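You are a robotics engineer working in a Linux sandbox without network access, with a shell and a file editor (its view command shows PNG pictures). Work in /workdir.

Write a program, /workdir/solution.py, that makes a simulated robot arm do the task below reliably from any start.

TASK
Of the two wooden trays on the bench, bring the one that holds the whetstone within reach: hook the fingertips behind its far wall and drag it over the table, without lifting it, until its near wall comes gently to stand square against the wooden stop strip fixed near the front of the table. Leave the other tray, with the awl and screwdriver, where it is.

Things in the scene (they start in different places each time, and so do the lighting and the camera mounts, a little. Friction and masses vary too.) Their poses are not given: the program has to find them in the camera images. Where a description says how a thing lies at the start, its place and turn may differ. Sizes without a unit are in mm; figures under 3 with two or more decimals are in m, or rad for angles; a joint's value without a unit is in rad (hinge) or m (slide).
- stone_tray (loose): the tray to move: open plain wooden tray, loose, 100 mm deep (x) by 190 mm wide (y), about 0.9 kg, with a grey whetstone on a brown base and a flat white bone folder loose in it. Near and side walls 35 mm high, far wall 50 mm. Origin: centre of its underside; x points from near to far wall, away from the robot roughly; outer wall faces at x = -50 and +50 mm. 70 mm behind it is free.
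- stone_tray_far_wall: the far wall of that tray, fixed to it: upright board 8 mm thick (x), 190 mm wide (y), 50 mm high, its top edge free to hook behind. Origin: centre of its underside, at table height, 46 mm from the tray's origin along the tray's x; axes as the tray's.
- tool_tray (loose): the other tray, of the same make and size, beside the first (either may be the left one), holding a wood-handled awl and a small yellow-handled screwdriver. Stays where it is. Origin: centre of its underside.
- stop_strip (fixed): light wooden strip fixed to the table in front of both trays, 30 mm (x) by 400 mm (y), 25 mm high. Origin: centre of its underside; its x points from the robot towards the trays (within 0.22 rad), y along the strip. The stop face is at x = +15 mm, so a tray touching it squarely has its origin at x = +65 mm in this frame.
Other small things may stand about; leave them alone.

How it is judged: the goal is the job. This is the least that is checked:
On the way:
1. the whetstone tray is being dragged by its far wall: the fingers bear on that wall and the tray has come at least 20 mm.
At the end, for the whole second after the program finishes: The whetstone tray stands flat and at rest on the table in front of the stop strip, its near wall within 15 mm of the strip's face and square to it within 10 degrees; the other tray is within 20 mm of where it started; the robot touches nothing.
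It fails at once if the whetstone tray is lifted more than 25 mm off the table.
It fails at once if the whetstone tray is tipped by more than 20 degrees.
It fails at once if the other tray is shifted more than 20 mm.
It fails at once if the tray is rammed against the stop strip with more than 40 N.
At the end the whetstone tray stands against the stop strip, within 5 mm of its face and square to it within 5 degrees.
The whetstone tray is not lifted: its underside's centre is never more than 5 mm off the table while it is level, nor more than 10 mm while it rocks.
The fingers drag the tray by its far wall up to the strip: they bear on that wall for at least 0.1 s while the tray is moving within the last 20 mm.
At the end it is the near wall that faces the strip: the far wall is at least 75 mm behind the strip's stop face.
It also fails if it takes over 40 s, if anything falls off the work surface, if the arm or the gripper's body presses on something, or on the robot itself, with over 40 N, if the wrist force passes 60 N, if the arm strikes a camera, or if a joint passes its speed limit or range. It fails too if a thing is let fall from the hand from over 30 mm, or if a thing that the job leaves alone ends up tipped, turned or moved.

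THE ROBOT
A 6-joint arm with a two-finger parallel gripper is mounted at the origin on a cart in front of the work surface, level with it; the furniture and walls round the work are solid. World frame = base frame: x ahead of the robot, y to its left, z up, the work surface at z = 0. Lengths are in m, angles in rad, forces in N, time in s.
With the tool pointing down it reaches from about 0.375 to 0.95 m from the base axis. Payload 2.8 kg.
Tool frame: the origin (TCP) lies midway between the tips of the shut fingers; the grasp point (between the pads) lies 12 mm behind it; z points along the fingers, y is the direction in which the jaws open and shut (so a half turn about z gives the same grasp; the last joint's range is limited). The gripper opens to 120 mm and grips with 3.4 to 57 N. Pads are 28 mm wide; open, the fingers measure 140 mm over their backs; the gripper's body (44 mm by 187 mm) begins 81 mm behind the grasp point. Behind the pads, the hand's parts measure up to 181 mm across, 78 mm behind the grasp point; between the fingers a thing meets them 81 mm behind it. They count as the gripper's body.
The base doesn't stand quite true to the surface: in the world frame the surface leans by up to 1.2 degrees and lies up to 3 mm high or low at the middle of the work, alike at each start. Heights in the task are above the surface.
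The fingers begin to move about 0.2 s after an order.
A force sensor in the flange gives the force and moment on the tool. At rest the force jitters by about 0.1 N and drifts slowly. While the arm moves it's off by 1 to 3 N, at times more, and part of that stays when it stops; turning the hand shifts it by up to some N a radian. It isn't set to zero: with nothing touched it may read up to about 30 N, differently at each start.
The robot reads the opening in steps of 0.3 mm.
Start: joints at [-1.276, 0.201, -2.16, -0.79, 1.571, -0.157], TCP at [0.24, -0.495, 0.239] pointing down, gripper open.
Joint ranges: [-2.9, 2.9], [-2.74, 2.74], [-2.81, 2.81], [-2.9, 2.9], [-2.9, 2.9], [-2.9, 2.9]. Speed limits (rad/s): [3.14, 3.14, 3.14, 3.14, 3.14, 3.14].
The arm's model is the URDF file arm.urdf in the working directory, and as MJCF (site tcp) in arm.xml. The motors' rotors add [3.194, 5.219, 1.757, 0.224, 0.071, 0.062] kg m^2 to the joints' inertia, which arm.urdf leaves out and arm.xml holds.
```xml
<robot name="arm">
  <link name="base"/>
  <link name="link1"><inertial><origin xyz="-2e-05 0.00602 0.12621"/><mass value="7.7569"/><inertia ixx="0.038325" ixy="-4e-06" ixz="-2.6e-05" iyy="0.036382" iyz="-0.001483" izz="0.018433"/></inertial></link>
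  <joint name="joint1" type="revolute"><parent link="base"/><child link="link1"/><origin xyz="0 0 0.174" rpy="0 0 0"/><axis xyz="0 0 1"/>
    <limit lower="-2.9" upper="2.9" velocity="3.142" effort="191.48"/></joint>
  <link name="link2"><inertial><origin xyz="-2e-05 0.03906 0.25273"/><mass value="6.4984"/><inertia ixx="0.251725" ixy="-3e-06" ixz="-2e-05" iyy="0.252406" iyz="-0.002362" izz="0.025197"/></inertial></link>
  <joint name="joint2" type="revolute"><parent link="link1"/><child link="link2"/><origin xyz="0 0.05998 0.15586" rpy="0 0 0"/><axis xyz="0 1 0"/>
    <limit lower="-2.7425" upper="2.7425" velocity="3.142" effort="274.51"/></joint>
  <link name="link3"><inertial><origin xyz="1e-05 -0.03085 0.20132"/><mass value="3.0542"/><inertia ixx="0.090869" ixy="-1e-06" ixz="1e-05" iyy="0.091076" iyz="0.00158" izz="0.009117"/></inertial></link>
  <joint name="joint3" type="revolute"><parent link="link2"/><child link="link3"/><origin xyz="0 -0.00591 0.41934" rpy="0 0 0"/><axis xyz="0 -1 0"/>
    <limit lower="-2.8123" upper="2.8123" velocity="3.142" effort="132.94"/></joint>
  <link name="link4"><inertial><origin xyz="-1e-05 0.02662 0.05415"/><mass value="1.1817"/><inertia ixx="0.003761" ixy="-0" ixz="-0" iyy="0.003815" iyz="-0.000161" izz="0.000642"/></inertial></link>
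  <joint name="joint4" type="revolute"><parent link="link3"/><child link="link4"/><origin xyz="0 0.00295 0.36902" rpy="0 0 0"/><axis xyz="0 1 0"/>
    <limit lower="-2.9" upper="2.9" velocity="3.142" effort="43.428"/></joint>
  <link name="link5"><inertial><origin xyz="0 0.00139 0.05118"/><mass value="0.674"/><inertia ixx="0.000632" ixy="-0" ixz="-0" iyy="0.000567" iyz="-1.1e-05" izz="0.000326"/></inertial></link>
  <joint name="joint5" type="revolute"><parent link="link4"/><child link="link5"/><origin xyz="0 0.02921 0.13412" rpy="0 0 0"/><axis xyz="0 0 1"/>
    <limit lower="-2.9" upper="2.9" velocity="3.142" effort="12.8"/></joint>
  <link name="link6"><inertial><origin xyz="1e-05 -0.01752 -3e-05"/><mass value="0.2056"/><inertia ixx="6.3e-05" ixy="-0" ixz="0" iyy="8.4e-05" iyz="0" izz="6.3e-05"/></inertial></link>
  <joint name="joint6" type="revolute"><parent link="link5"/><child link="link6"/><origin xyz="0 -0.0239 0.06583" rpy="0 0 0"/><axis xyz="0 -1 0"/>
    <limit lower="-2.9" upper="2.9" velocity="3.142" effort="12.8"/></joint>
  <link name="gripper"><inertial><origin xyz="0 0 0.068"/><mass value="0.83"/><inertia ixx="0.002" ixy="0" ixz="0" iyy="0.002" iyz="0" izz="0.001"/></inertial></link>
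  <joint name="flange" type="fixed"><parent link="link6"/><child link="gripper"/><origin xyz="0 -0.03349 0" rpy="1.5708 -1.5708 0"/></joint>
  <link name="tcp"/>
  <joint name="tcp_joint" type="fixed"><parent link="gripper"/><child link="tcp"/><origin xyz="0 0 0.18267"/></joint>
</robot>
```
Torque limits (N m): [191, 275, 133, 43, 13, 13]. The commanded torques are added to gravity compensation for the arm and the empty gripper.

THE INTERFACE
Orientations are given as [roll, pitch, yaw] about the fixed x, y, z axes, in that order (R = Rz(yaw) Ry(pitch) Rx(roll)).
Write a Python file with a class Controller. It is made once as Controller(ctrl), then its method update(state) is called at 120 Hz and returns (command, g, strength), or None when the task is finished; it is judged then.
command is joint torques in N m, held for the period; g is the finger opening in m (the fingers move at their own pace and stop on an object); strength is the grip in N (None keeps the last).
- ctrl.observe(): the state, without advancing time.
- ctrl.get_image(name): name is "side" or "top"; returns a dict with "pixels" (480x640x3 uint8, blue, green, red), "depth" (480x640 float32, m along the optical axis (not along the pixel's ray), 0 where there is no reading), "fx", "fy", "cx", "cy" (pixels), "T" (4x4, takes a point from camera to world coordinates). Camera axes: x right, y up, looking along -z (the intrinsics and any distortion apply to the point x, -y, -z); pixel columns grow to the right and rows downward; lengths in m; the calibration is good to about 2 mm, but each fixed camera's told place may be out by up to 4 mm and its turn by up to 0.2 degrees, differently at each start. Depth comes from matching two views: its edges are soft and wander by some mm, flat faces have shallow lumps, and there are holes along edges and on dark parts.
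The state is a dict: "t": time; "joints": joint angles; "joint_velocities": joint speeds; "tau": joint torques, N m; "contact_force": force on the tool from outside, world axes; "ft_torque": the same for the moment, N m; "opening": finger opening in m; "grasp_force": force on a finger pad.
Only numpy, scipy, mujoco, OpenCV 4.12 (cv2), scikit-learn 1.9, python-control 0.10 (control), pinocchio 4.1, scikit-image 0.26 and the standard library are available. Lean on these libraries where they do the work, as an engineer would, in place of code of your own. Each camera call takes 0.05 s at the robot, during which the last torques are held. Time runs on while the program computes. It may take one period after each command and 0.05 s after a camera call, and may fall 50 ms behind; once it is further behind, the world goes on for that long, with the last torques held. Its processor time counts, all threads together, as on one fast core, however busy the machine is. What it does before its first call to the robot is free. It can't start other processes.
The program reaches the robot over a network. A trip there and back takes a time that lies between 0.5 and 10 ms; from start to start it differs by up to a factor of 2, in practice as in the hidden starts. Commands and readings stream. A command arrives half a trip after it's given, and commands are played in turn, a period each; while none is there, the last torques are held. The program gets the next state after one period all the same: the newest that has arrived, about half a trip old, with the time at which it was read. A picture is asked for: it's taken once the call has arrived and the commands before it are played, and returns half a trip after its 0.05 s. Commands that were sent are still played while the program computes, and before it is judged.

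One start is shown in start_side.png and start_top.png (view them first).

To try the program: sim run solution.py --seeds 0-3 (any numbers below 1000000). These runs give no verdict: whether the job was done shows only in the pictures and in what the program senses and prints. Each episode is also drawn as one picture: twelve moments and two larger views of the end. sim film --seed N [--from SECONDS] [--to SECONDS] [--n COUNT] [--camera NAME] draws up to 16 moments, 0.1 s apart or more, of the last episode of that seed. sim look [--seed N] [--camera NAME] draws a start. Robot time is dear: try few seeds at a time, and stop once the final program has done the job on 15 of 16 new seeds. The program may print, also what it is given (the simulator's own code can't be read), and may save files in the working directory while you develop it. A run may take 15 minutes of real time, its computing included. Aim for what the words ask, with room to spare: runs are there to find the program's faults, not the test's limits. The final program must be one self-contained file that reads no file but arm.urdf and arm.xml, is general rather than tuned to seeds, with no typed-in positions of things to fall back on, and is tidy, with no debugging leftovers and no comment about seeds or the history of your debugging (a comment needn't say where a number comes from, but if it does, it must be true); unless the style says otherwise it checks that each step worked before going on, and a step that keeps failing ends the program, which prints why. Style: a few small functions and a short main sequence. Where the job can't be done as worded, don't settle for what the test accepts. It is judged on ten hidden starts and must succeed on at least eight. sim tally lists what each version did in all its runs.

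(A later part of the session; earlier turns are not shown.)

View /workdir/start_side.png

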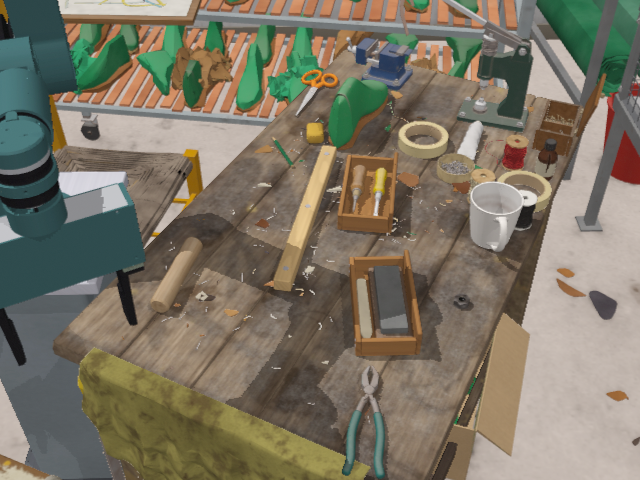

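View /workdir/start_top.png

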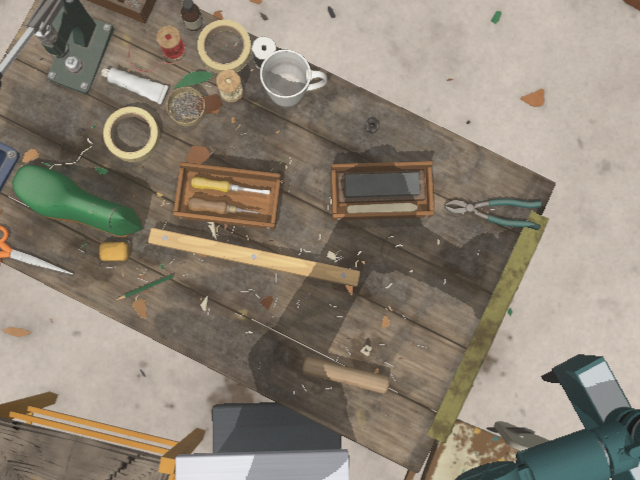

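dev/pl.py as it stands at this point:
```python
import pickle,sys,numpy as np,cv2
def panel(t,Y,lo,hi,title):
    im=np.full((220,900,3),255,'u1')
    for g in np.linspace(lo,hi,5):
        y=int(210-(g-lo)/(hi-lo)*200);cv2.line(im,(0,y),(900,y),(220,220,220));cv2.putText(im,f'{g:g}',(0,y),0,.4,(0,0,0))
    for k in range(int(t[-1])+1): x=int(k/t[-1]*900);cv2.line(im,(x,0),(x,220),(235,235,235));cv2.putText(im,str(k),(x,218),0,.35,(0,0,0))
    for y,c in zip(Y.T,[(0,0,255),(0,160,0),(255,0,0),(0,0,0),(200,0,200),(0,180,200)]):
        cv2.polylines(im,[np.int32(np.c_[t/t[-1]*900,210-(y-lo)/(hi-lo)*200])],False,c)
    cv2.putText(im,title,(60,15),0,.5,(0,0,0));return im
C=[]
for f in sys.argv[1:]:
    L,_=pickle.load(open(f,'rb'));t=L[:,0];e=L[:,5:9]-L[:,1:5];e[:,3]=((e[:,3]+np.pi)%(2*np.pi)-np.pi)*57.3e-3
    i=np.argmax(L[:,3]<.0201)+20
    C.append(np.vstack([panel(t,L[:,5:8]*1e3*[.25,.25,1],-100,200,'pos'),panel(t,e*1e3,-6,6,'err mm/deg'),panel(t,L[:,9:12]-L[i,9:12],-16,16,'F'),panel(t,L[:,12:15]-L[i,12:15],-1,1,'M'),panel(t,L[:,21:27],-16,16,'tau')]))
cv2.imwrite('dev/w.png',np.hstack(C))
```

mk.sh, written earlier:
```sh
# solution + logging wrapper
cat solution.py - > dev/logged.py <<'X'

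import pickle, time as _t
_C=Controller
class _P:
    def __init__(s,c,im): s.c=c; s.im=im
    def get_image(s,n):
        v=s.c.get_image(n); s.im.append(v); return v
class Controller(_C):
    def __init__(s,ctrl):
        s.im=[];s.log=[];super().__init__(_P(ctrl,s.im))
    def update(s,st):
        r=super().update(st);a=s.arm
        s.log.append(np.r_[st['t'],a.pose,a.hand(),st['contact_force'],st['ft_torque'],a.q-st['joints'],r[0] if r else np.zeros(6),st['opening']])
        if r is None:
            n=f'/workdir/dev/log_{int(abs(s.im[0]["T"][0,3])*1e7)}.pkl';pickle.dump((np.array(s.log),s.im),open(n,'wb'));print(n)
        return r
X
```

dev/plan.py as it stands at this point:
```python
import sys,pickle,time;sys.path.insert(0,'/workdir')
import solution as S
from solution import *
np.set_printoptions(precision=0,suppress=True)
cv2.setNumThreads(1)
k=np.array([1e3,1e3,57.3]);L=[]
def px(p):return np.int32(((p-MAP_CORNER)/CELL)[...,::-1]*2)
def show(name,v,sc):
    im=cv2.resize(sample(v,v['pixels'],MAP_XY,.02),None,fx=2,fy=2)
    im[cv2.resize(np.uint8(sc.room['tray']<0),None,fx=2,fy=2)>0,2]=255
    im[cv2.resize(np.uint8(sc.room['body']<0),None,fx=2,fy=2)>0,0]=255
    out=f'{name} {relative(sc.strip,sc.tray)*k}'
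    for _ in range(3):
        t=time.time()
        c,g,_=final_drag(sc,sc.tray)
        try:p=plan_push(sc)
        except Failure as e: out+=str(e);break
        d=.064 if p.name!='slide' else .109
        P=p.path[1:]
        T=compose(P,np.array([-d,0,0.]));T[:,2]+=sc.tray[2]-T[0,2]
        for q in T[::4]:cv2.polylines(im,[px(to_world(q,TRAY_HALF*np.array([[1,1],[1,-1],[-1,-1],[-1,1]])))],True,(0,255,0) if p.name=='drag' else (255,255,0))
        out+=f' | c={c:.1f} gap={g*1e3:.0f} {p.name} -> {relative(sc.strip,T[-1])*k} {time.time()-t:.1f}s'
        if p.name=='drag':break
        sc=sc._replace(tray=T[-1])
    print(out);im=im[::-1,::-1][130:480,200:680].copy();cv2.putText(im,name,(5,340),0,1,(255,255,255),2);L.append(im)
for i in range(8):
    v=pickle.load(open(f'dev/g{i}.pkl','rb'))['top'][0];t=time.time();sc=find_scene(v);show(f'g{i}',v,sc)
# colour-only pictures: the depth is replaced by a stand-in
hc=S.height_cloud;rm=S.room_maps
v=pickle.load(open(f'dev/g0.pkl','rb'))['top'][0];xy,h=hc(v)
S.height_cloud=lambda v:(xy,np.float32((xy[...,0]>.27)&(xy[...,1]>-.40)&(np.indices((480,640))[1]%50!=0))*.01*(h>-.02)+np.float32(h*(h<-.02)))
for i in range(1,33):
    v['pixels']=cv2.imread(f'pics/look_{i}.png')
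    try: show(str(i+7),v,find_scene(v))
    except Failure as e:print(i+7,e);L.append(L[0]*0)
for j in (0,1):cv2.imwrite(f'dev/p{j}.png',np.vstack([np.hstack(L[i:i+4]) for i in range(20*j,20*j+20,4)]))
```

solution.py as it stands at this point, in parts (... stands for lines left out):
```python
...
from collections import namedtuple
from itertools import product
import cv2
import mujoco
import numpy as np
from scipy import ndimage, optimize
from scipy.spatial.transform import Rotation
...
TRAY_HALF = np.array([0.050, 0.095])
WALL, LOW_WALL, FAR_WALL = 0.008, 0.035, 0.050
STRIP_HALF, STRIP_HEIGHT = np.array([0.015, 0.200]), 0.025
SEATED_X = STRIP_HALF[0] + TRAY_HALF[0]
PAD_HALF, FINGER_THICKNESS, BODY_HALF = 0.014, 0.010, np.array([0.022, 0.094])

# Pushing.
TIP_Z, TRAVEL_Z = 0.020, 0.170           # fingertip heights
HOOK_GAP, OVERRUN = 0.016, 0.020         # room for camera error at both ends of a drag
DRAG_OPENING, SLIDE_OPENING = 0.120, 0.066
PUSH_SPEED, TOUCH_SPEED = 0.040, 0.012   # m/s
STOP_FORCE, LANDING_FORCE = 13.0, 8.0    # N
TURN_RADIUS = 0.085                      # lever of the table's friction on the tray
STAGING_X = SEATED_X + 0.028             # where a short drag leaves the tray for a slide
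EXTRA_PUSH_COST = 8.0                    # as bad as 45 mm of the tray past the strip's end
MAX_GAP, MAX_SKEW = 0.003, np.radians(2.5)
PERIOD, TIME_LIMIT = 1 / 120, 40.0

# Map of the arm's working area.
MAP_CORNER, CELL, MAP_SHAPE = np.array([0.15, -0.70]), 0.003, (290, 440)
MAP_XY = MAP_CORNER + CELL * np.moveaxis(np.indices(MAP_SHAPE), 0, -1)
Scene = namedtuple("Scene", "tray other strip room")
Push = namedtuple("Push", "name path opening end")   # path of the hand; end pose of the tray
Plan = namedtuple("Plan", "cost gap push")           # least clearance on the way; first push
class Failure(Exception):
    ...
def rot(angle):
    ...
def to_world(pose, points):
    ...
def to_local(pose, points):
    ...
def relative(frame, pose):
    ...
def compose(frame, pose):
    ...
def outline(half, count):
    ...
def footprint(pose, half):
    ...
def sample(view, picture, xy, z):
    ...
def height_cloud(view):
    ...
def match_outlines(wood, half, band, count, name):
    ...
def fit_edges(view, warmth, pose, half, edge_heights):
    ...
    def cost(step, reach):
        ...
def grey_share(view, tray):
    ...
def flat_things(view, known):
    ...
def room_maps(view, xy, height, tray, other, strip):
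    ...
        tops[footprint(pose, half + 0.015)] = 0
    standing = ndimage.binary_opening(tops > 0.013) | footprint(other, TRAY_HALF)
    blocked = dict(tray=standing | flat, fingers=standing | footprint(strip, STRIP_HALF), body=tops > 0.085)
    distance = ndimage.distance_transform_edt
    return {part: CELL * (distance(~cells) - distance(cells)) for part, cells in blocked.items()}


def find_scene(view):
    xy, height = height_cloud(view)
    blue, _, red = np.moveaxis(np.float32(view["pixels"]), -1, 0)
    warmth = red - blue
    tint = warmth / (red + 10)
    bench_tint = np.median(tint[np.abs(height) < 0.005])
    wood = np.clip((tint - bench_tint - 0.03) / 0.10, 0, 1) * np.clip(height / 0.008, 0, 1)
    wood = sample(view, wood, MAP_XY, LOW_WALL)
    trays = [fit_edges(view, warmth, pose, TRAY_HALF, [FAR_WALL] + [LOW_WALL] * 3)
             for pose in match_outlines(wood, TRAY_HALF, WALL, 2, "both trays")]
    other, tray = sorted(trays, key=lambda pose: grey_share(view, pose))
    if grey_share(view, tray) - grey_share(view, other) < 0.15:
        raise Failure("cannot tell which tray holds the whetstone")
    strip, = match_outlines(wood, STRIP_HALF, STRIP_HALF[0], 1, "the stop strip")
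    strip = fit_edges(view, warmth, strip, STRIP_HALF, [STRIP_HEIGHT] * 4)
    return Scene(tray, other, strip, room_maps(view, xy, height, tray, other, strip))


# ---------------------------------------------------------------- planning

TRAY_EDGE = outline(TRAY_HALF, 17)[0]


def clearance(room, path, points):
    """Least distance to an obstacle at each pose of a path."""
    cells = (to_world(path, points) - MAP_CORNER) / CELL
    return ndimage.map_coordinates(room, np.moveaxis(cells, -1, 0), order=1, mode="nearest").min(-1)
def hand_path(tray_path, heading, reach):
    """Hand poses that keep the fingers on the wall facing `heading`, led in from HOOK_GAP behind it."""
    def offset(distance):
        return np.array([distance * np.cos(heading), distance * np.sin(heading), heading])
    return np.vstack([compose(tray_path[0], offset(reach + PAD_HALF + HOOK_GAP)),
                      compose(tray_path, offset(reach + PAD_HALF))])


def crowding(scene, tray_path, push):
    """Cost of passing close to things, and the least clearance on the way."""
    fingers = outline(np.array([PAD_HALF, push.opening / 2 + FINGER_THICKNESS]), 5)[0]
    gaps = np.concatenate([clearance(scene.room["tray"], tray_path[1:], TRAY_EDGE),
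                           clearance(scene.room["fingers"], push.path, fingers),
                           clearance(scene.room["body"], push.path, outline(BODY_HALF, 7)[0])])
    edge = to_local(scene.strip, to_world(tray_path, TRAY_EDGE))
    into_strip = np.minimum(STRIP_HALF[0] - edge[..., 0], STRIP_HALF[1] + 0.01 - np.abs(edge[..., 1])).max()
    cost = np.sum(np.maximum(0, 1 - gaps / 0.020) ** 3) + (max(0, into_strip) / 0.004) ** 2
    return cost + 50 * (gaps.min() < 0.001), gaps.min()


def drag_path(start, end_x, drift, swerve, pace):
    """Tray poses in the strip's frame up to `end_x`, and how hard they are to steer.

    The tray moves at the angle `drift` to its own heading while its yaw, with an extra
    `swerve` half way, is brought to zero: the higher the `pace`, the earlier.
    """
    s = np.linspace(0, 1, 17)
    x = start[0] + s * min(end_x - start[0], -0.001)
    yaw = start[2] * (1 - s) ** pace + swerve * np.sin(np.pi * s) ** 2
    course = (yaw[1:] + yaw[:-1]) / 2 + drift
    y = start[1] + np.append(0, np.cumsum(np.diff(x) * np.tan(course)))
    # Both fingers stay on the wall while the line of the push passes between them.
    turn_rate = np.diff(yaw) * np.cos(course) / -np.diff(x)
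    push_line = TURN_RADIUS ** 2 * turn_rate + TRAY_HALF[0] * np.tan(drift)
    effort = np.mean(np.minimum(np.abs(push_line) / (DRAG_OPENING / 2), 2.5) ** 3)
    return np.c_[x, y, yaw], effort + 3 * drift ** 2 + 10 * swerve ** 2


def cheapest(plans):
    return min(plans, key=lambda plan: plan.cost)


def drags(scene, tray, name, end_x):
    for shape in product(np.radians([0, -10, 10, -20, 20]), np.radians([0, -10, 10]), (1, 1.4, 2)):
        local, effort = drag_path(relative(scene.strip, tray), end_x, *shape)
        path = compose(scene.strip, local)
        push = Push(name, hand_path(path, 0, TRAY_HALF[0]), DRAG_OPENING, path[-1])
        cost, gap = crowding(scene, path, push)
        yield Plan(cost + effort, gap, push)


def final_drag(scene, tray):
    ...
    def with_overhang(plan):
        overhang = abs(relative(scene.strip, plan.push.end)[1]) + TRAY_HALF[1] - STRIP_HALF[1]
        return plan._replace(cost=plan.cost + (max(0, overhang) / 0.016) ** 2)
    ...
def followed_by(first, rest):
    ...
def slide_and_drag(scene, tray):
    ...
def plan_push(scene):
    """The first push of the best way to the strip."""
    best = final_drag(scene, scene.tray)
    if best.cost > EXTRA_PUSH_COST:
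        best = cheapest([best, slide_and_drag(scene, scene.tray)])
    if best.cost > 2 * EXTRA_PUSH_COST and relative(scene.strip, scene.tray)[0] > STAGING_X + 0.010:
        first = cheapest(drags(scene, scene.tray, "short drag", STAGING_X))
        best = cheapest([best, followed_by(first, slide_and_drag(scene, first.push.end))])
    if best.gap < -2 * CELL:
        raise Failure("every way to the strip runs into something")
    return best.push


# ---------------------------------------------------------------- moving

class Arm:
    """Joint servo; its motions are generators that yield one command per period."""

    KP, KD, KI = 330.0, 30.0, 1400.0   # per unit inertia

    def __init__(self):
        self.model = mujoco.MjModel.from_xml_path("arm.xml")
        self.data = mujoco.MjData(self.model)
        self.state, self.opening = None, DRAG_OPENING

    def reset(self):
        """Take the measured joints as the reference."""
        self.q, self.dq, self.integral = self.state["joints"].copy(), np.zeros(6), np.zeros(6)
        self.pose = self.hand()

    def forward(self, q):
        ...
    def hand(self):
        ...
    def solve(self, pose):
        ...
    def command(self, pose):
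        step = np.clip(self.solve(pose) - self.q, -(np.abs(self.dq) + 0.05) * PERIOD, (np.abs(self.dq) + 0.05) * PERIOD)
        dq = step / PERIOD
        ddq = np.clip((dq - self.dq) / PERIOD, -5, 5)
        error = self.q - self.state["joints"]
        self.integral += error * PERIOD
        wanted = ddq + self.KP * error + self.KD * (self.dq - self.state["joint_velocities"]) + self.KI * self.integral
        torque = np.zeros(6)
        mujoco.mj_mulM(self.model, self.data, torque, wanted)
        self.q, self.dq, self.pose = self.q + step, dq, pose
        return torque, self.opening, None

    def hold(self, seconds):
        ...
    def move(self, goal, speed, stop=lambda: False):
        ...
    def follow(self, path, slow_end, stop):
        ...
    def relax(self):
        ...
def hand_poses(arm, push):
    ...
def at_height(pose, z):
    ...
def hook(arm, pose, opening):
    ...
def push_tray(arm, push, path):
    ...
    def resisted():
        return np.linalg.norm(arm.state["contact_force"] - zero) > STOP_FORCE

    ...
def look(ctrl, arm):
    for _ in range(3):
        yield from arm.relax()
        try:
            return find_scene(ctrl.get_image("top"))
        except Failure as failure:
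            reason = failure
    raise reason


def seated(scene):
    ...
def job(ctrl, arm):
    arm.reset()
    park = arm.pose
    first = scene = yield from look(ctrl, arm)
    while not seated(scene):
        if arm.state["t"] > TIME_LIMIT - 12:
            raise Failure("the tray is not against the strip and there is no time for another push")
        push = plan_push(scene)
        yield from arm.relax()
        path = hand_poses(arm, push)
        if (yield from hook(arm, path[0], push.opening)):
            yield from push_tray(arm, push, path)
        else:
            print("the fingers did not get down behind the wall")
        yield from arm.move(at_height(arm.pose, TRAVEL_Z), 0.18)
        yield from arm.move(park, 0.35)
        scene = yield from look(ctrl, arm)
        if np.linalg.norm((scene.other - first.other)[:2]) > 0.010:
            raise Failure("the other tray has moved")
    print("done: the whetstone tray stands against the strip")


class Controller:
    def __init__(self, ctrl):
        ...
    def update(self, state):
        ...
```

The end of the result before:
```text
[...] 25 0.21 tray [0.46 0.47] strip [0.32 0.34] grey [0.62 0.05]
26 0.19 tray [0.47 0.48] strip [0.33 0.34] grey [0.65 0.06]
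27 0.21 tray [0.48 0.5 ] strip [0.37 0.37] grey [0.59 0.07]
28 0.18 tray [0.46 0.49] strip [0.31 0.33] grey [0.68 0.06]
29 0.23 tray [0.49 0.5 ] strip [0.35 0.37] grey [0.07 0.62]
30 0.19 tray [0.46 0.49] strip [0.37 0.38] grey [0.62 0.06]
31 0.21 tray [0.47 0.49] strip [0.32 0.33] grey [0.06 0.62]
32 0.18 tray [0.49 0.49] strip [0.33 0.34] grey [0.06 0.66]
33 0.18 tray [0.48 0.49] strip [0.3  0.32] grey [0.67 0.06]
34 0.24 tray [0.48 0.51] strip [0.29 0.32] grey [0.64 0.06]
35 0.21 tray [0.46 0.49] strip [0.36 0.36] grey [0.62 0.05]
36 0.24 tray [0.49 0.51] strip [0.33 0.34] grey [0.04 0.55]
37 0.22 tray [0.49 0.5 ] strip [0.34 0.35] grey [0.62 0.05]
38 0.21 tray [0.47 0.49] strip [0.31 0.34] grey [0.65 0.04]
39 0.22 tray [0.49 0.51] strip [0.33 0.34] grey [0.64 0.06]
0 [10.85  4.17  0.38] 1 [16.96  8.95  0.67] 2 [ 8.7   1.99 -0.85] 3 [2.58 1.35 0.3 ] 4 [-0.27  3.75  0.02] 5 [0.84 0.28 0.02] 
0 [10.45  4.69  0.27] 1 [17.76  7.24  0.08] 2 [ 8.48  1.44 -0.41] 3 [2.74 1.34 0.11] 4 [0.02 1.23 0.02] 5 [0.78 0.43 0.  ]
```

```bash
cd /workdir; python3 - <<'E'
s=open('solution.py').read()
def rep(a,b):
    global s
    assert a in s,a
    s=s.replace(a,b)
rep('''def find_scene(view):
    xy, height = height_cloud(view)
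    blue, _, red = np.moveaxis(np.float32(view["pixels"]), -1, 0)
    warmth = red - blue
    tint = warmth / (red + 10)
    bench_tint = np.median(tint[np.abs(height) < 0.005])
    wood = np.clip((tint - bench_tint - 0.03) / 0.10, 0, 1) * np.clip(height / 0.008, 0, 1)
    wood = sample(view, wood, MAP_XY, LOW_WALL)
''','''def wood_map(view, red, warmth, height):
    """How much each cell looks like raised, planed wood: warmer than the bench, in glare or in shade."""
    bench, tint = np.abs(height) < 0.005, warmth / (red + 10)
    in_glare = (warmth / np.median(warmth[bench]) - 1.3) / 0.6
    in_shade = (tint - np.median(tint[bench]) - 0.03) / 0.10
    wood = np.clip(np.maximum(in_glare, in_shade), 0, 1) * np.clip(height / 0.008, 0, 1)
    return sample(view, wood, MAP_XY, LOW_WALL)


def find_scene(view):
    xy, height = height_cloud(view)
    blue, _, red = np.moveaxis(np.float32(view["pixels"]), -1, 0)
    warmth = red - blue
    wood = wood_map(view, red, warmth, height)
''')
rep("DRAG_OPENING, SLIDE_OPENING = 0.120, 0.066","DRAG_OPENINGS, SLIDE_OPENING = (0.120, 0.090, 0.060, 0.035), 0.066")
rep("PUSH_SPEED, TOUCH_SPEED = 0.040, 0.012","PUSH_SPEED, TOUCH_SPEED = 0.040, 0.014")
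rep("STOP_FORCE, LANDING_FORCE = 13.0, 8.0 ","STOP_FORCE, LANDING_FORCE = 11.0, 8.0 ")
rep("as bad as 45 mm","as bad as 40 mm")
rep('''def crowding(scene, tray_path, push):
    """Cost of passing close to things, and the least clearance on the way."""
    fingers = outline(np.array([PAD_HALF, push.opening / 2 + FINGER_THICKNESS]), 5)[0]
''','''def finger_room(scene, path, opening):
    fingers = outline(np.array([PAD_HALF, opening / 2 + FINGER_THICKNESS]), 9)[0]
    return clearance(scene.room["fingers"], path, fingers)


def crowding(scene, tray_path, push):
    """Cost of passing close to things, and the least clearance on the way."""
''')
rep('''clearance(scene.room["fingers"], push.path, fingers),''','''finger_room(scene, push.path, push.opening),''')
rep('''clearance(scene.room["body"], push.path, outline(BODY_HALF, 7)[0])])''','''clearance(scene.room["body"], push.path, BODY_EDGE)])''')
rep("TRAY_EDGE = outline(TRAY_HALF, 17)[0]","TRAY_EDGE, BODY_EDGE = outline(TRAY_HALF, 17)[0], outline(BODY_HALF, 9)[0]")
rep('''    cost = np.sum(np.maximum(0, 1 - gaps / 0.020) ** 3) + (max(0, into_strip) / 0.004) ** 2
    return cost + 50 * (gaps.min() < 0.001), gaps.min()
''','''    near = np.sum(np.maximum(0, 1 - gaps / 0.025) ** 3) + 200 * max(0, 1 - gaps.min() / 0.012) ** 2
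    return near + (max(0, into_strip) / 0.004) ** 2, gaps.min()
''')
rep("def drag_path(start, end_x, drift","def drag_path(start, end_x, opening, drift")
rep("np.abs(push_line) / (DRAG_OPENING / 2)","np.abs(push_line) / (opening / 2)")
rep('''def drags(scene, tray, name, end_x):
''','''def drags(scene, tray, name, end_x):
    """Drags of various shapes, with the fingers as far apart as the room behind the tray allows."""
    hooked = hand_path(tray[None], 0, TRAY_HALF[0])
    opening = max(DRAG_OPENINGS, key=lambda width: min(finger_room(scene, hooked, width).min(), 0.015))
''')
rep("end_x, *shape)","end_x, opening, *shape)")
rep("TRAY_HALF[0]), DRAG_OPENING, path[-1])","TRAY_HALF[0]), opening, path[-1])")
rep("(max(0, overhang) / 0.016) ** 2","(max(0, overhang) / 0.020) ** 3")
rep("None, DRAG_OPENING\n","None, DRAG_OPENINGS[0]\n")
rep('''    KP, KD, KI = 330.0, 30.0, 1400.0   # per unit inertia
''','''    KP, KD, KI = 330.0, 30.0, 1400.0                          # per unit inertia
    FRICTION = np.array([8.5, 14.0, 7.0, 2.1, 0.2, 0.65])     # N m, about 80 % of that measured
    DAMPING = np.array([4.0, 7.0, 1.5, 1.2, 0.3, 0.3])        # N m s/rad
''')
rep('''        self.pose = self.hand()
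''','''        self.pose = self.hand()
        self.lean = self.q - self.solve(self.pose)   # off the vertical; faded out as the arm moves
''')
rep('''        step = np.clip(self.solve(pose) - self.q, -(np.abs(self.dq) + 0.05) * PERIOD, (np.abs(self.dq) + 0.05) * PERIOD)
        dq = step / PERIOD
        ddq = np.clip((dq - self.dq) / PERIOD, -5, 5)
''','''        self.lean *= np.exp(-np.linalg.norm(pose - self.pose) / 0.05)
        q = self.solve(pose) + self.lean
        dq = (q - self.q) / PERIOD
        ddq = np.clip((dq - self.dq) / PERIOD, -6, 6)
''')
rep('''        self.q, self.dq, self.pose = self.q + step, dq, pose
''','''        torque += self.FRICTION * np.tanh(dq / 0.004) + self.DAMPING * dq
        self.q, self.dq, self.pose = q, dq, pose
''')
rep('''np.linalg.norm(arm.state["contact_force"] - zero) > STOP_FORCE''','''np.linalg.norm((arm.state["contact_force"] - zero)[:2]) > STOP_FORCE''')
rep('''        yield from arm.relax()
        path = hand_poses''','''        path = hand_poses''')
open('solution.py','w').write(s)
s=open('dev/plan.py').read()
a=s.index("S.height_cloud=lambda");b=s.index("\n",a)
s=s[:a]+"hh=np.float32((xy[...,0]>.28)&(xy[...,1]>-.42)&(xy[...,1]<.32))*.01;hh[(np.abs(h)<.005)&(np.indices(h.shape)[1]%40==0)]=0;hh[hh==0]-=((np.abs(h)>.005)|(v['depth']==0))[hh==0]*.1\nS.height_cloud=lambda v:(xy,hh)"+s[b:]
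s=s.replace("c,g,_=final_drag(sc,sc.tray)","c,g,_=final_drag(sc,sc.tray)").replace("{p.name} ->","{p.name} {p.opening} ->")
open('dev/plan.py','w').write(s)
E
python3 dev/plan.py; sh dev/mk.sh; rm dev/log_*; sim run dev/logged.py --seeds 7,20,36
```

```text
g0 [115. 115.  -3.] | c=0.2 gap=16 drag 0.09 -> [ 65. 108.   0.] 0.0s
g1 [ 179. -157.   13.] | c=1.3 gap=49 drag 0.12 -> [  65. -114.    0.] 0.0s
g2 [147. 114.  16.] | c=0.1 gap=53 drag 0.12 -> [ 65. 103.   0.] 0.0s
g3 [ 200. -156.    8.] | c=0.6 gap=38 drag 0.12 -> [  65. -114.    0.] 0.0s
g4 [116.  99.  13.] | c=0.1 gap=36 drag 0.12 -> [65. 83.  0.] 0.0s
g5 [208.  -8.  15.] | c=0.0 gap=71 drag 0.12 -> [ 65. -27.   0.] 0.0s
g6 [123.  29.   9.] | c=0.0 gap=54 drag 0.12 -> [65. 24.  0.] 0.0s
g7 [104. 262.  26.] | c=254.0 gap=61 slide 0.066 -> [139. 191.  26.] 0.3s | c=8.9 gap=13 drag 0.12 -> [ 65. 145.   0.] 0.1s
8 [225. 267.  12.] | c=383.1 gap=-4 slide 0.066 -> [241. 189.  12.] 0.2s | c=0.4 gap=41 drag 0.12 -> [ 65. 103.   0.] 0.0s
9 [111.  82.  12.] | c=0.1 gap=42 drag 0.12 -> [65. 68.  0.] 0.0s
10 [173. -71.  13.] | c=0.0 gap=54 drag 0.12 -> [ 65. -83.   0.] 0.0s
11 [105. 134.   3.] | c=0.6 gap=83 drag 0.12 -> [ 65. 118.   0.] 0.0s
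12 [214.  19.  18.] | c=0.0 gap=31 drag 0.12 -> [65. -5.  0.] 0.0s
13 [216. 115.   9.] | c=0.0 gap=56 drag 0.12 -> [ 65. 103.  -0.] 0.0s
14 [133.  63.   3.] | c=0.0 gap=52 drag 0.12 -> [65. 61.  0.] 0.0s
15 [102. -34.  -1.] | c=1.0 gap=11 drag 0.035 -> [ 65. -33.   0.] 0.0s
16 [167. -17.  23.] | c=0.1 gap=53 drag 0.12 -> [ 65. -38.   0.] 0.0s
17 [221. 183.  -3.] | c=1.0 gap=16 drag 0.12 -> [ 65. 113.   0.] 0.0s
18 [115. 216.  24.] | c=48.7 gap=19 slide 0.066 -> [148. 143.  24.] 0.1s | c=0.2 gap=29 drag 0.12 -> [ 65. 109.   0.] 0.0s
19 [118. 266.  10.] | c=279.0 gap=35 short drag 0.12 -> [ 93. 259.   0.] 0.3s | c=358.3 gap=44 slide 0.066 -> [ 93. 179.  -0.] 0.2s | c=34.8 gap=20 drag 0.035 -> [ 65. 169.   0.] 0.3s
20 [126. -70.  22.] | c=0.3 gap=42 drag 0.12 -> [ 65. -93.   0.] 0.0s
21 [123. -86.  10.] | c=0.1 gap=43 drag 0.12 -> [ 65. -91.   0.] 0.0s
22 [152.  -8.  10.] | c=0.0 gap=29 drag 0.12 -> [ 65. -15.   0.] 0.0s
23 [ 199. -130.   15.] | c=0.5 gap=22 drag 0.12 -> [  65. -118.    0.] 0.0s
24 [162.  98.  15.] | c=0.0 gap=61 drag 0.12 -> [65. 85.  0.] 0.0s
25 [130. -28.  11.] | c=0.0 gap=61 drag 0.12 -> [ 65. -34.   0.] 0.0s
26 [134. -21.  29.] | c=0.4 gap=66 drag 0.12 -> [ 65. -53.   0.] 0.0s
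27 [196.  74.  14.] | c=0.0 gap=37 drag 0.12 -> [65. 57.  0.] 0.0s
28 [ 235. -118.   13.] | c=0.2 gap=15 drag 0.12 -> [  65. -101.    0.] 0.0s
29 [ 284. -151.   11.] | c=0.4 gap=20 drag 0.12 -> [ 65. -95.   0.] 0.0s
30 [192. -42.  24.] | c=0.1 gap=30 drag 0.12 -> [ 65. -69.   0.] 0.0s
31 [201.  63.  23.] | c=325.5 gap=-3 slide 0.066 -> [239. -29.  23.] 0.2s | c=12.3 gap=9 drag 0.12 -> [ 65. -74.   0.] 0.1s
32 [ 255. -171.    4.] | c=0.4 gap=26 drag 0.12 -> [  65. -107.    0.] 0.0s
33 [118.  -4.  11.] | c=0.1 gap=29 drag 0.12 -> [65. -9.  0.] 0.0s
34 [ 96. 200.  -1.] | c=70.3 gap=21 slide 0.066 -> [ 96. 160.  -1.] 0.1s | c=23.3 gap=10 drag 0.12 -> [ 65. 155.   0.] 0.1s
35 [159. -33.  24.] | c=0.1 gap=59 drag 0.12 -> [ 65. -71.   0.] 0.0s
36 [ 95. 254.  12.] | c=287.2 gap=34 slide 0.066 -> [112. 176.  12.] 0.2s | c=12.2 gap=12 drag 0.12 -> [ 65. 148.   0.] 0.1s
37 [ 134. -171.   24.] | c=15.7 gap=49 slide 0.066 -> [ 118. -134.   24.] 0.2s | c=3.5 gap=23 drag 0.12 -> [  65. -125.    0.] 0.0s
38 [ 165. -161.   13.] | c=2.1 gap=58 drag 0.12 -> [  65. -123.    0.] 0.0s
39 [188. -41.  18.] | c=0.0 gap=76 drag 0.12 -> [ 65. -61.   0.] 0.0s
seed 7: ran (29.06 s, 1.96 s of it while the program computed)
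  peaks (forces smoothed over 0.04 s; joint_speed as a share of its limit): {'wrist_N': 9.65, 'joint_speed': 0.42}
  printed:
    tray: gap 38.6 mm, skew 26.4 deg, 262 mm along the strip
    slide ran its full length
    tray: gap 74.4 mm, skew 26.4 deg, 191 mm along the strip
    drag stopped on force
    tray: gap 1.4 mm, skew 0.2 deg, 145 mm along the strip
    done: the whetstone tray stands against the strip
    /workdir/dev/log_3780445.pkl
seed 20: ran (21.86 s, 1.65 s of it while the program computed)
  peaks (forces smoothed over 0.04 s; joint_speed as a share of its limit): {'wrist_N': 11.79, 'joint_speed': 0.4}
  printed:
    tray: gap 60.4 mm, skew 21.6 deg, -68 mm along the strip
    drag stopped on force
    tray: gap -5.5 mm, skew -1.2 deg, -94 mm along the strip
    drag stopped on force
    tray: gap 1.4 mm, skew 0.8 deg, -91 mm along the strip
    done: the whetstone tray stands against the strip
    /workdir/dev/log_3818803.pkl
seed 36: ran (33.77 s, 2.23 s of it while the program computed)
  peaks (forces smoothed over 0.04 s; joint_speed as a share of its limit): {'wrist_N': 11.12, 'joint_speed': 0.41}
  printed:
    tray: gap 29.4 mm, skew 12.3 deg, 252 mm along the strip
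    drag stopped on force
    tray: gap -1.5 mm, skew 3.4 deg, 233 mm along the strip
    drag stopped on force
    tray: gap -1.7 mm, skew 3.8 deg, 234 mm along the strip
    drag stopped on force
    tray: gap -2.1 mm, skew 4.3 deg, 234 mm along the strip
    stopped: the tray is not against the strip and there is no time for another push
    /workdir/dev/log_3462122.pkl
seed 7 drawn, picture: /workdir/pics/film_13_7.png
seed 20 drawn, picture: /workdir/pics/film_13_20.png
seed 36 drawn, picture: /workdir/pics/film_13_36.png
3 run
```

View /workdir/pics/film_13_36.png

```bash
cd /workdir; python3 dev/pl.py dev/log_3780445.pkl dev/log_3818803.pkl; cat > dev/dbg.py <<'E'
import sys,pickle;sys.path.insert(0,'/workdir')
from solution import *
np.set_printoptions(precision=1,suppress=True)
R=[]
for f in sys.argv[1:]:
    L,ims=pickle.load(open(f,'rb'));row=[]
    for v in (ims+ims[-1:]*3)[:3]:
        sc=find_scene(v);c=compose(sc.tray,np.array([-.03,0,0]))
        g=np.moveaxis(np.mgrid[.14:-.14:420j,.21:-.21:630j],0,-1);W=to_world(c,g)
        im=sample(v,v['pixels'],W,.035)
        ix=np.moveaxis((W-MAP_CORNER)/CELL,-1,0)
        im[ndimage.map_coordinates(sc.room['fingers'],ix,order=1)<0,1]=200
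        im[ndimage.map_coordinates(sc.room['body'],ix,order=1)<0,0]=255
        for p,h in((sc.tray,TRAY_HALF),(sc.strip,STRIP_HALF)):
            q=to_local(c,to_world(p,h*np.array([[1,1],[1,-1],[-1,-1],[-1,1]])))
            cv2.polylines(im,[np.int32(np.c_[(.21-q[:,1])*1500,(.14-q[:,0])*1500])],True,(255,0,0))
        row.append(im);print(f,sc.strip*[1e3,1e3,57.3],sc.tray*[1e3,1e3,57.3],sc.other*[1e3,1e3,57.3])
    R.append(np.hstack(row))
cv2.imwrite('dev/z.png',np.vstack(R))
E
python3 dev/dbg.py dev/log_3780445.pkl dev/log_3818803.pkl dev/log_3462122.pkl
```

View /workdir/dev/z.png

View /workdir/dev/w.png

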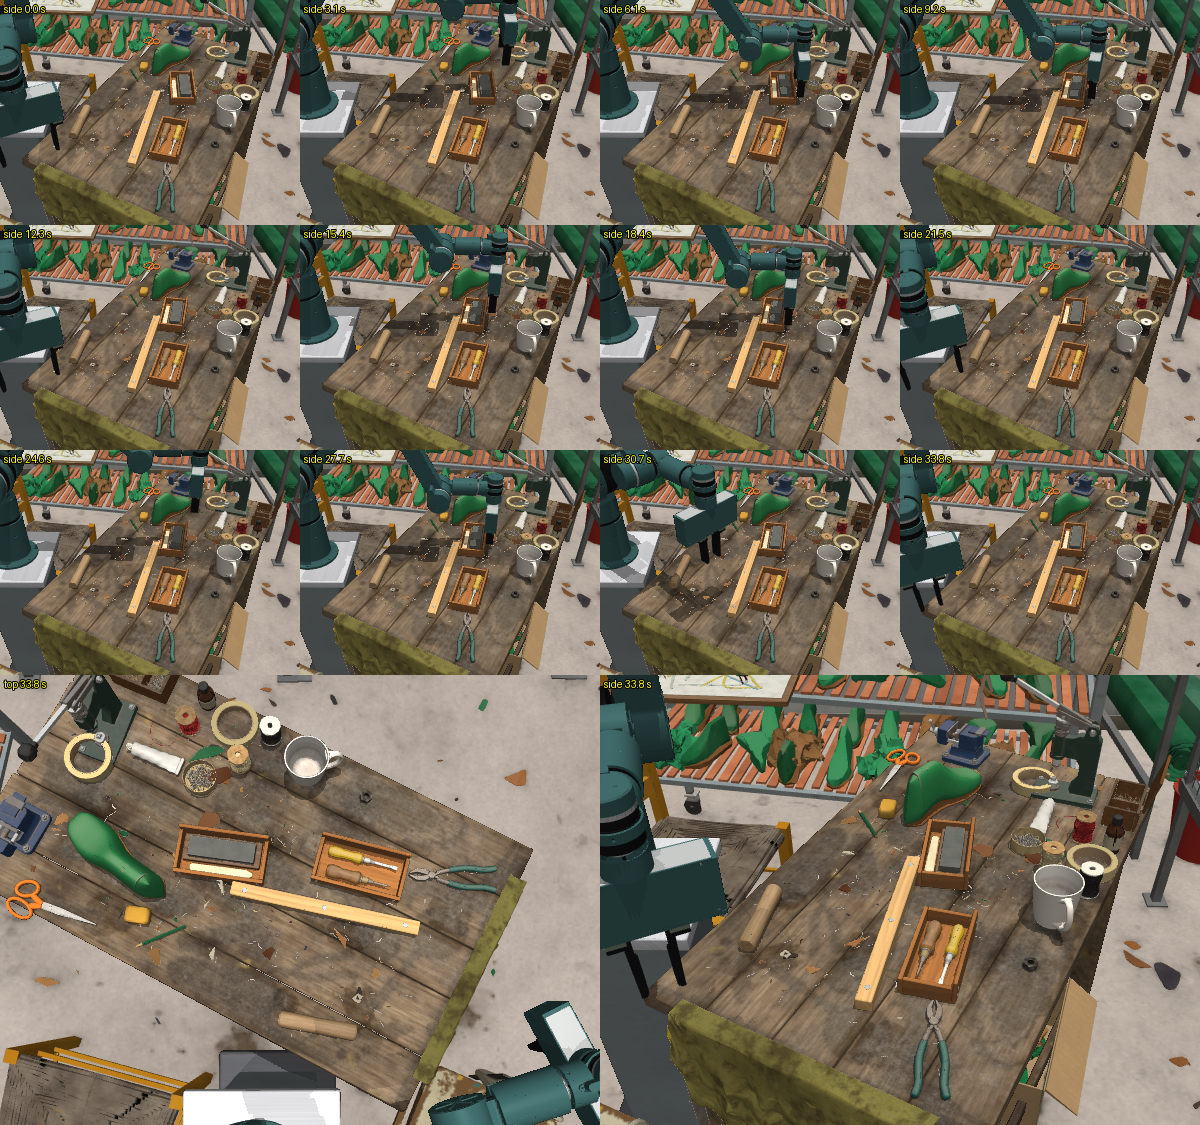

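```text
dev/log_3780445.pkl [ 435.3 -150.1  -19.1] [619.   63.6   7.3] [ 587.  -246.3    1.3]
dev/log_3780445.pkl [ 435.3 -150.2  -19.1] [629.5 -15.4   7.3] [ 587.  -246.1    1.2]
dev/log_3780445.pkl [ 435.1 -149.5  -19. ] [545.  -33.8 -18.8] [ 586.9 -246.2    1.2]
dev/log_3818803.pkl [440.7 -85.8 -13.9] [ 546.2 -181.5    7.7] [634.6  47.3  -6.4]
dev/log_3818803.pkl [444.2 -85.8 -12.4] [ 482.2 -190.4  -13.6] [634.5  47.3  -6.5]
dev/log_3818803.pkl [440.3 -85.7 -14. ] [ 482.7 -190.1  -13.2] [634.5  47.3  -6.5]
dev/log_3462122.pkl [ 515.2 -131.9  -12.8] [662.9  92.7  -0.5] [ 599.2 -209.1  -15. ]
dev/log_3462122.pkl [ 515.  -132.6  -12.7] [628.3  80.8  -9.3] [ 599.2 -209.   -15. ]
dev/log_3462122.pkl [ 514.8 -133.4  -12.7] [628.2  80.9  -8.9] [ 599.2 -209.   -15. ]
```

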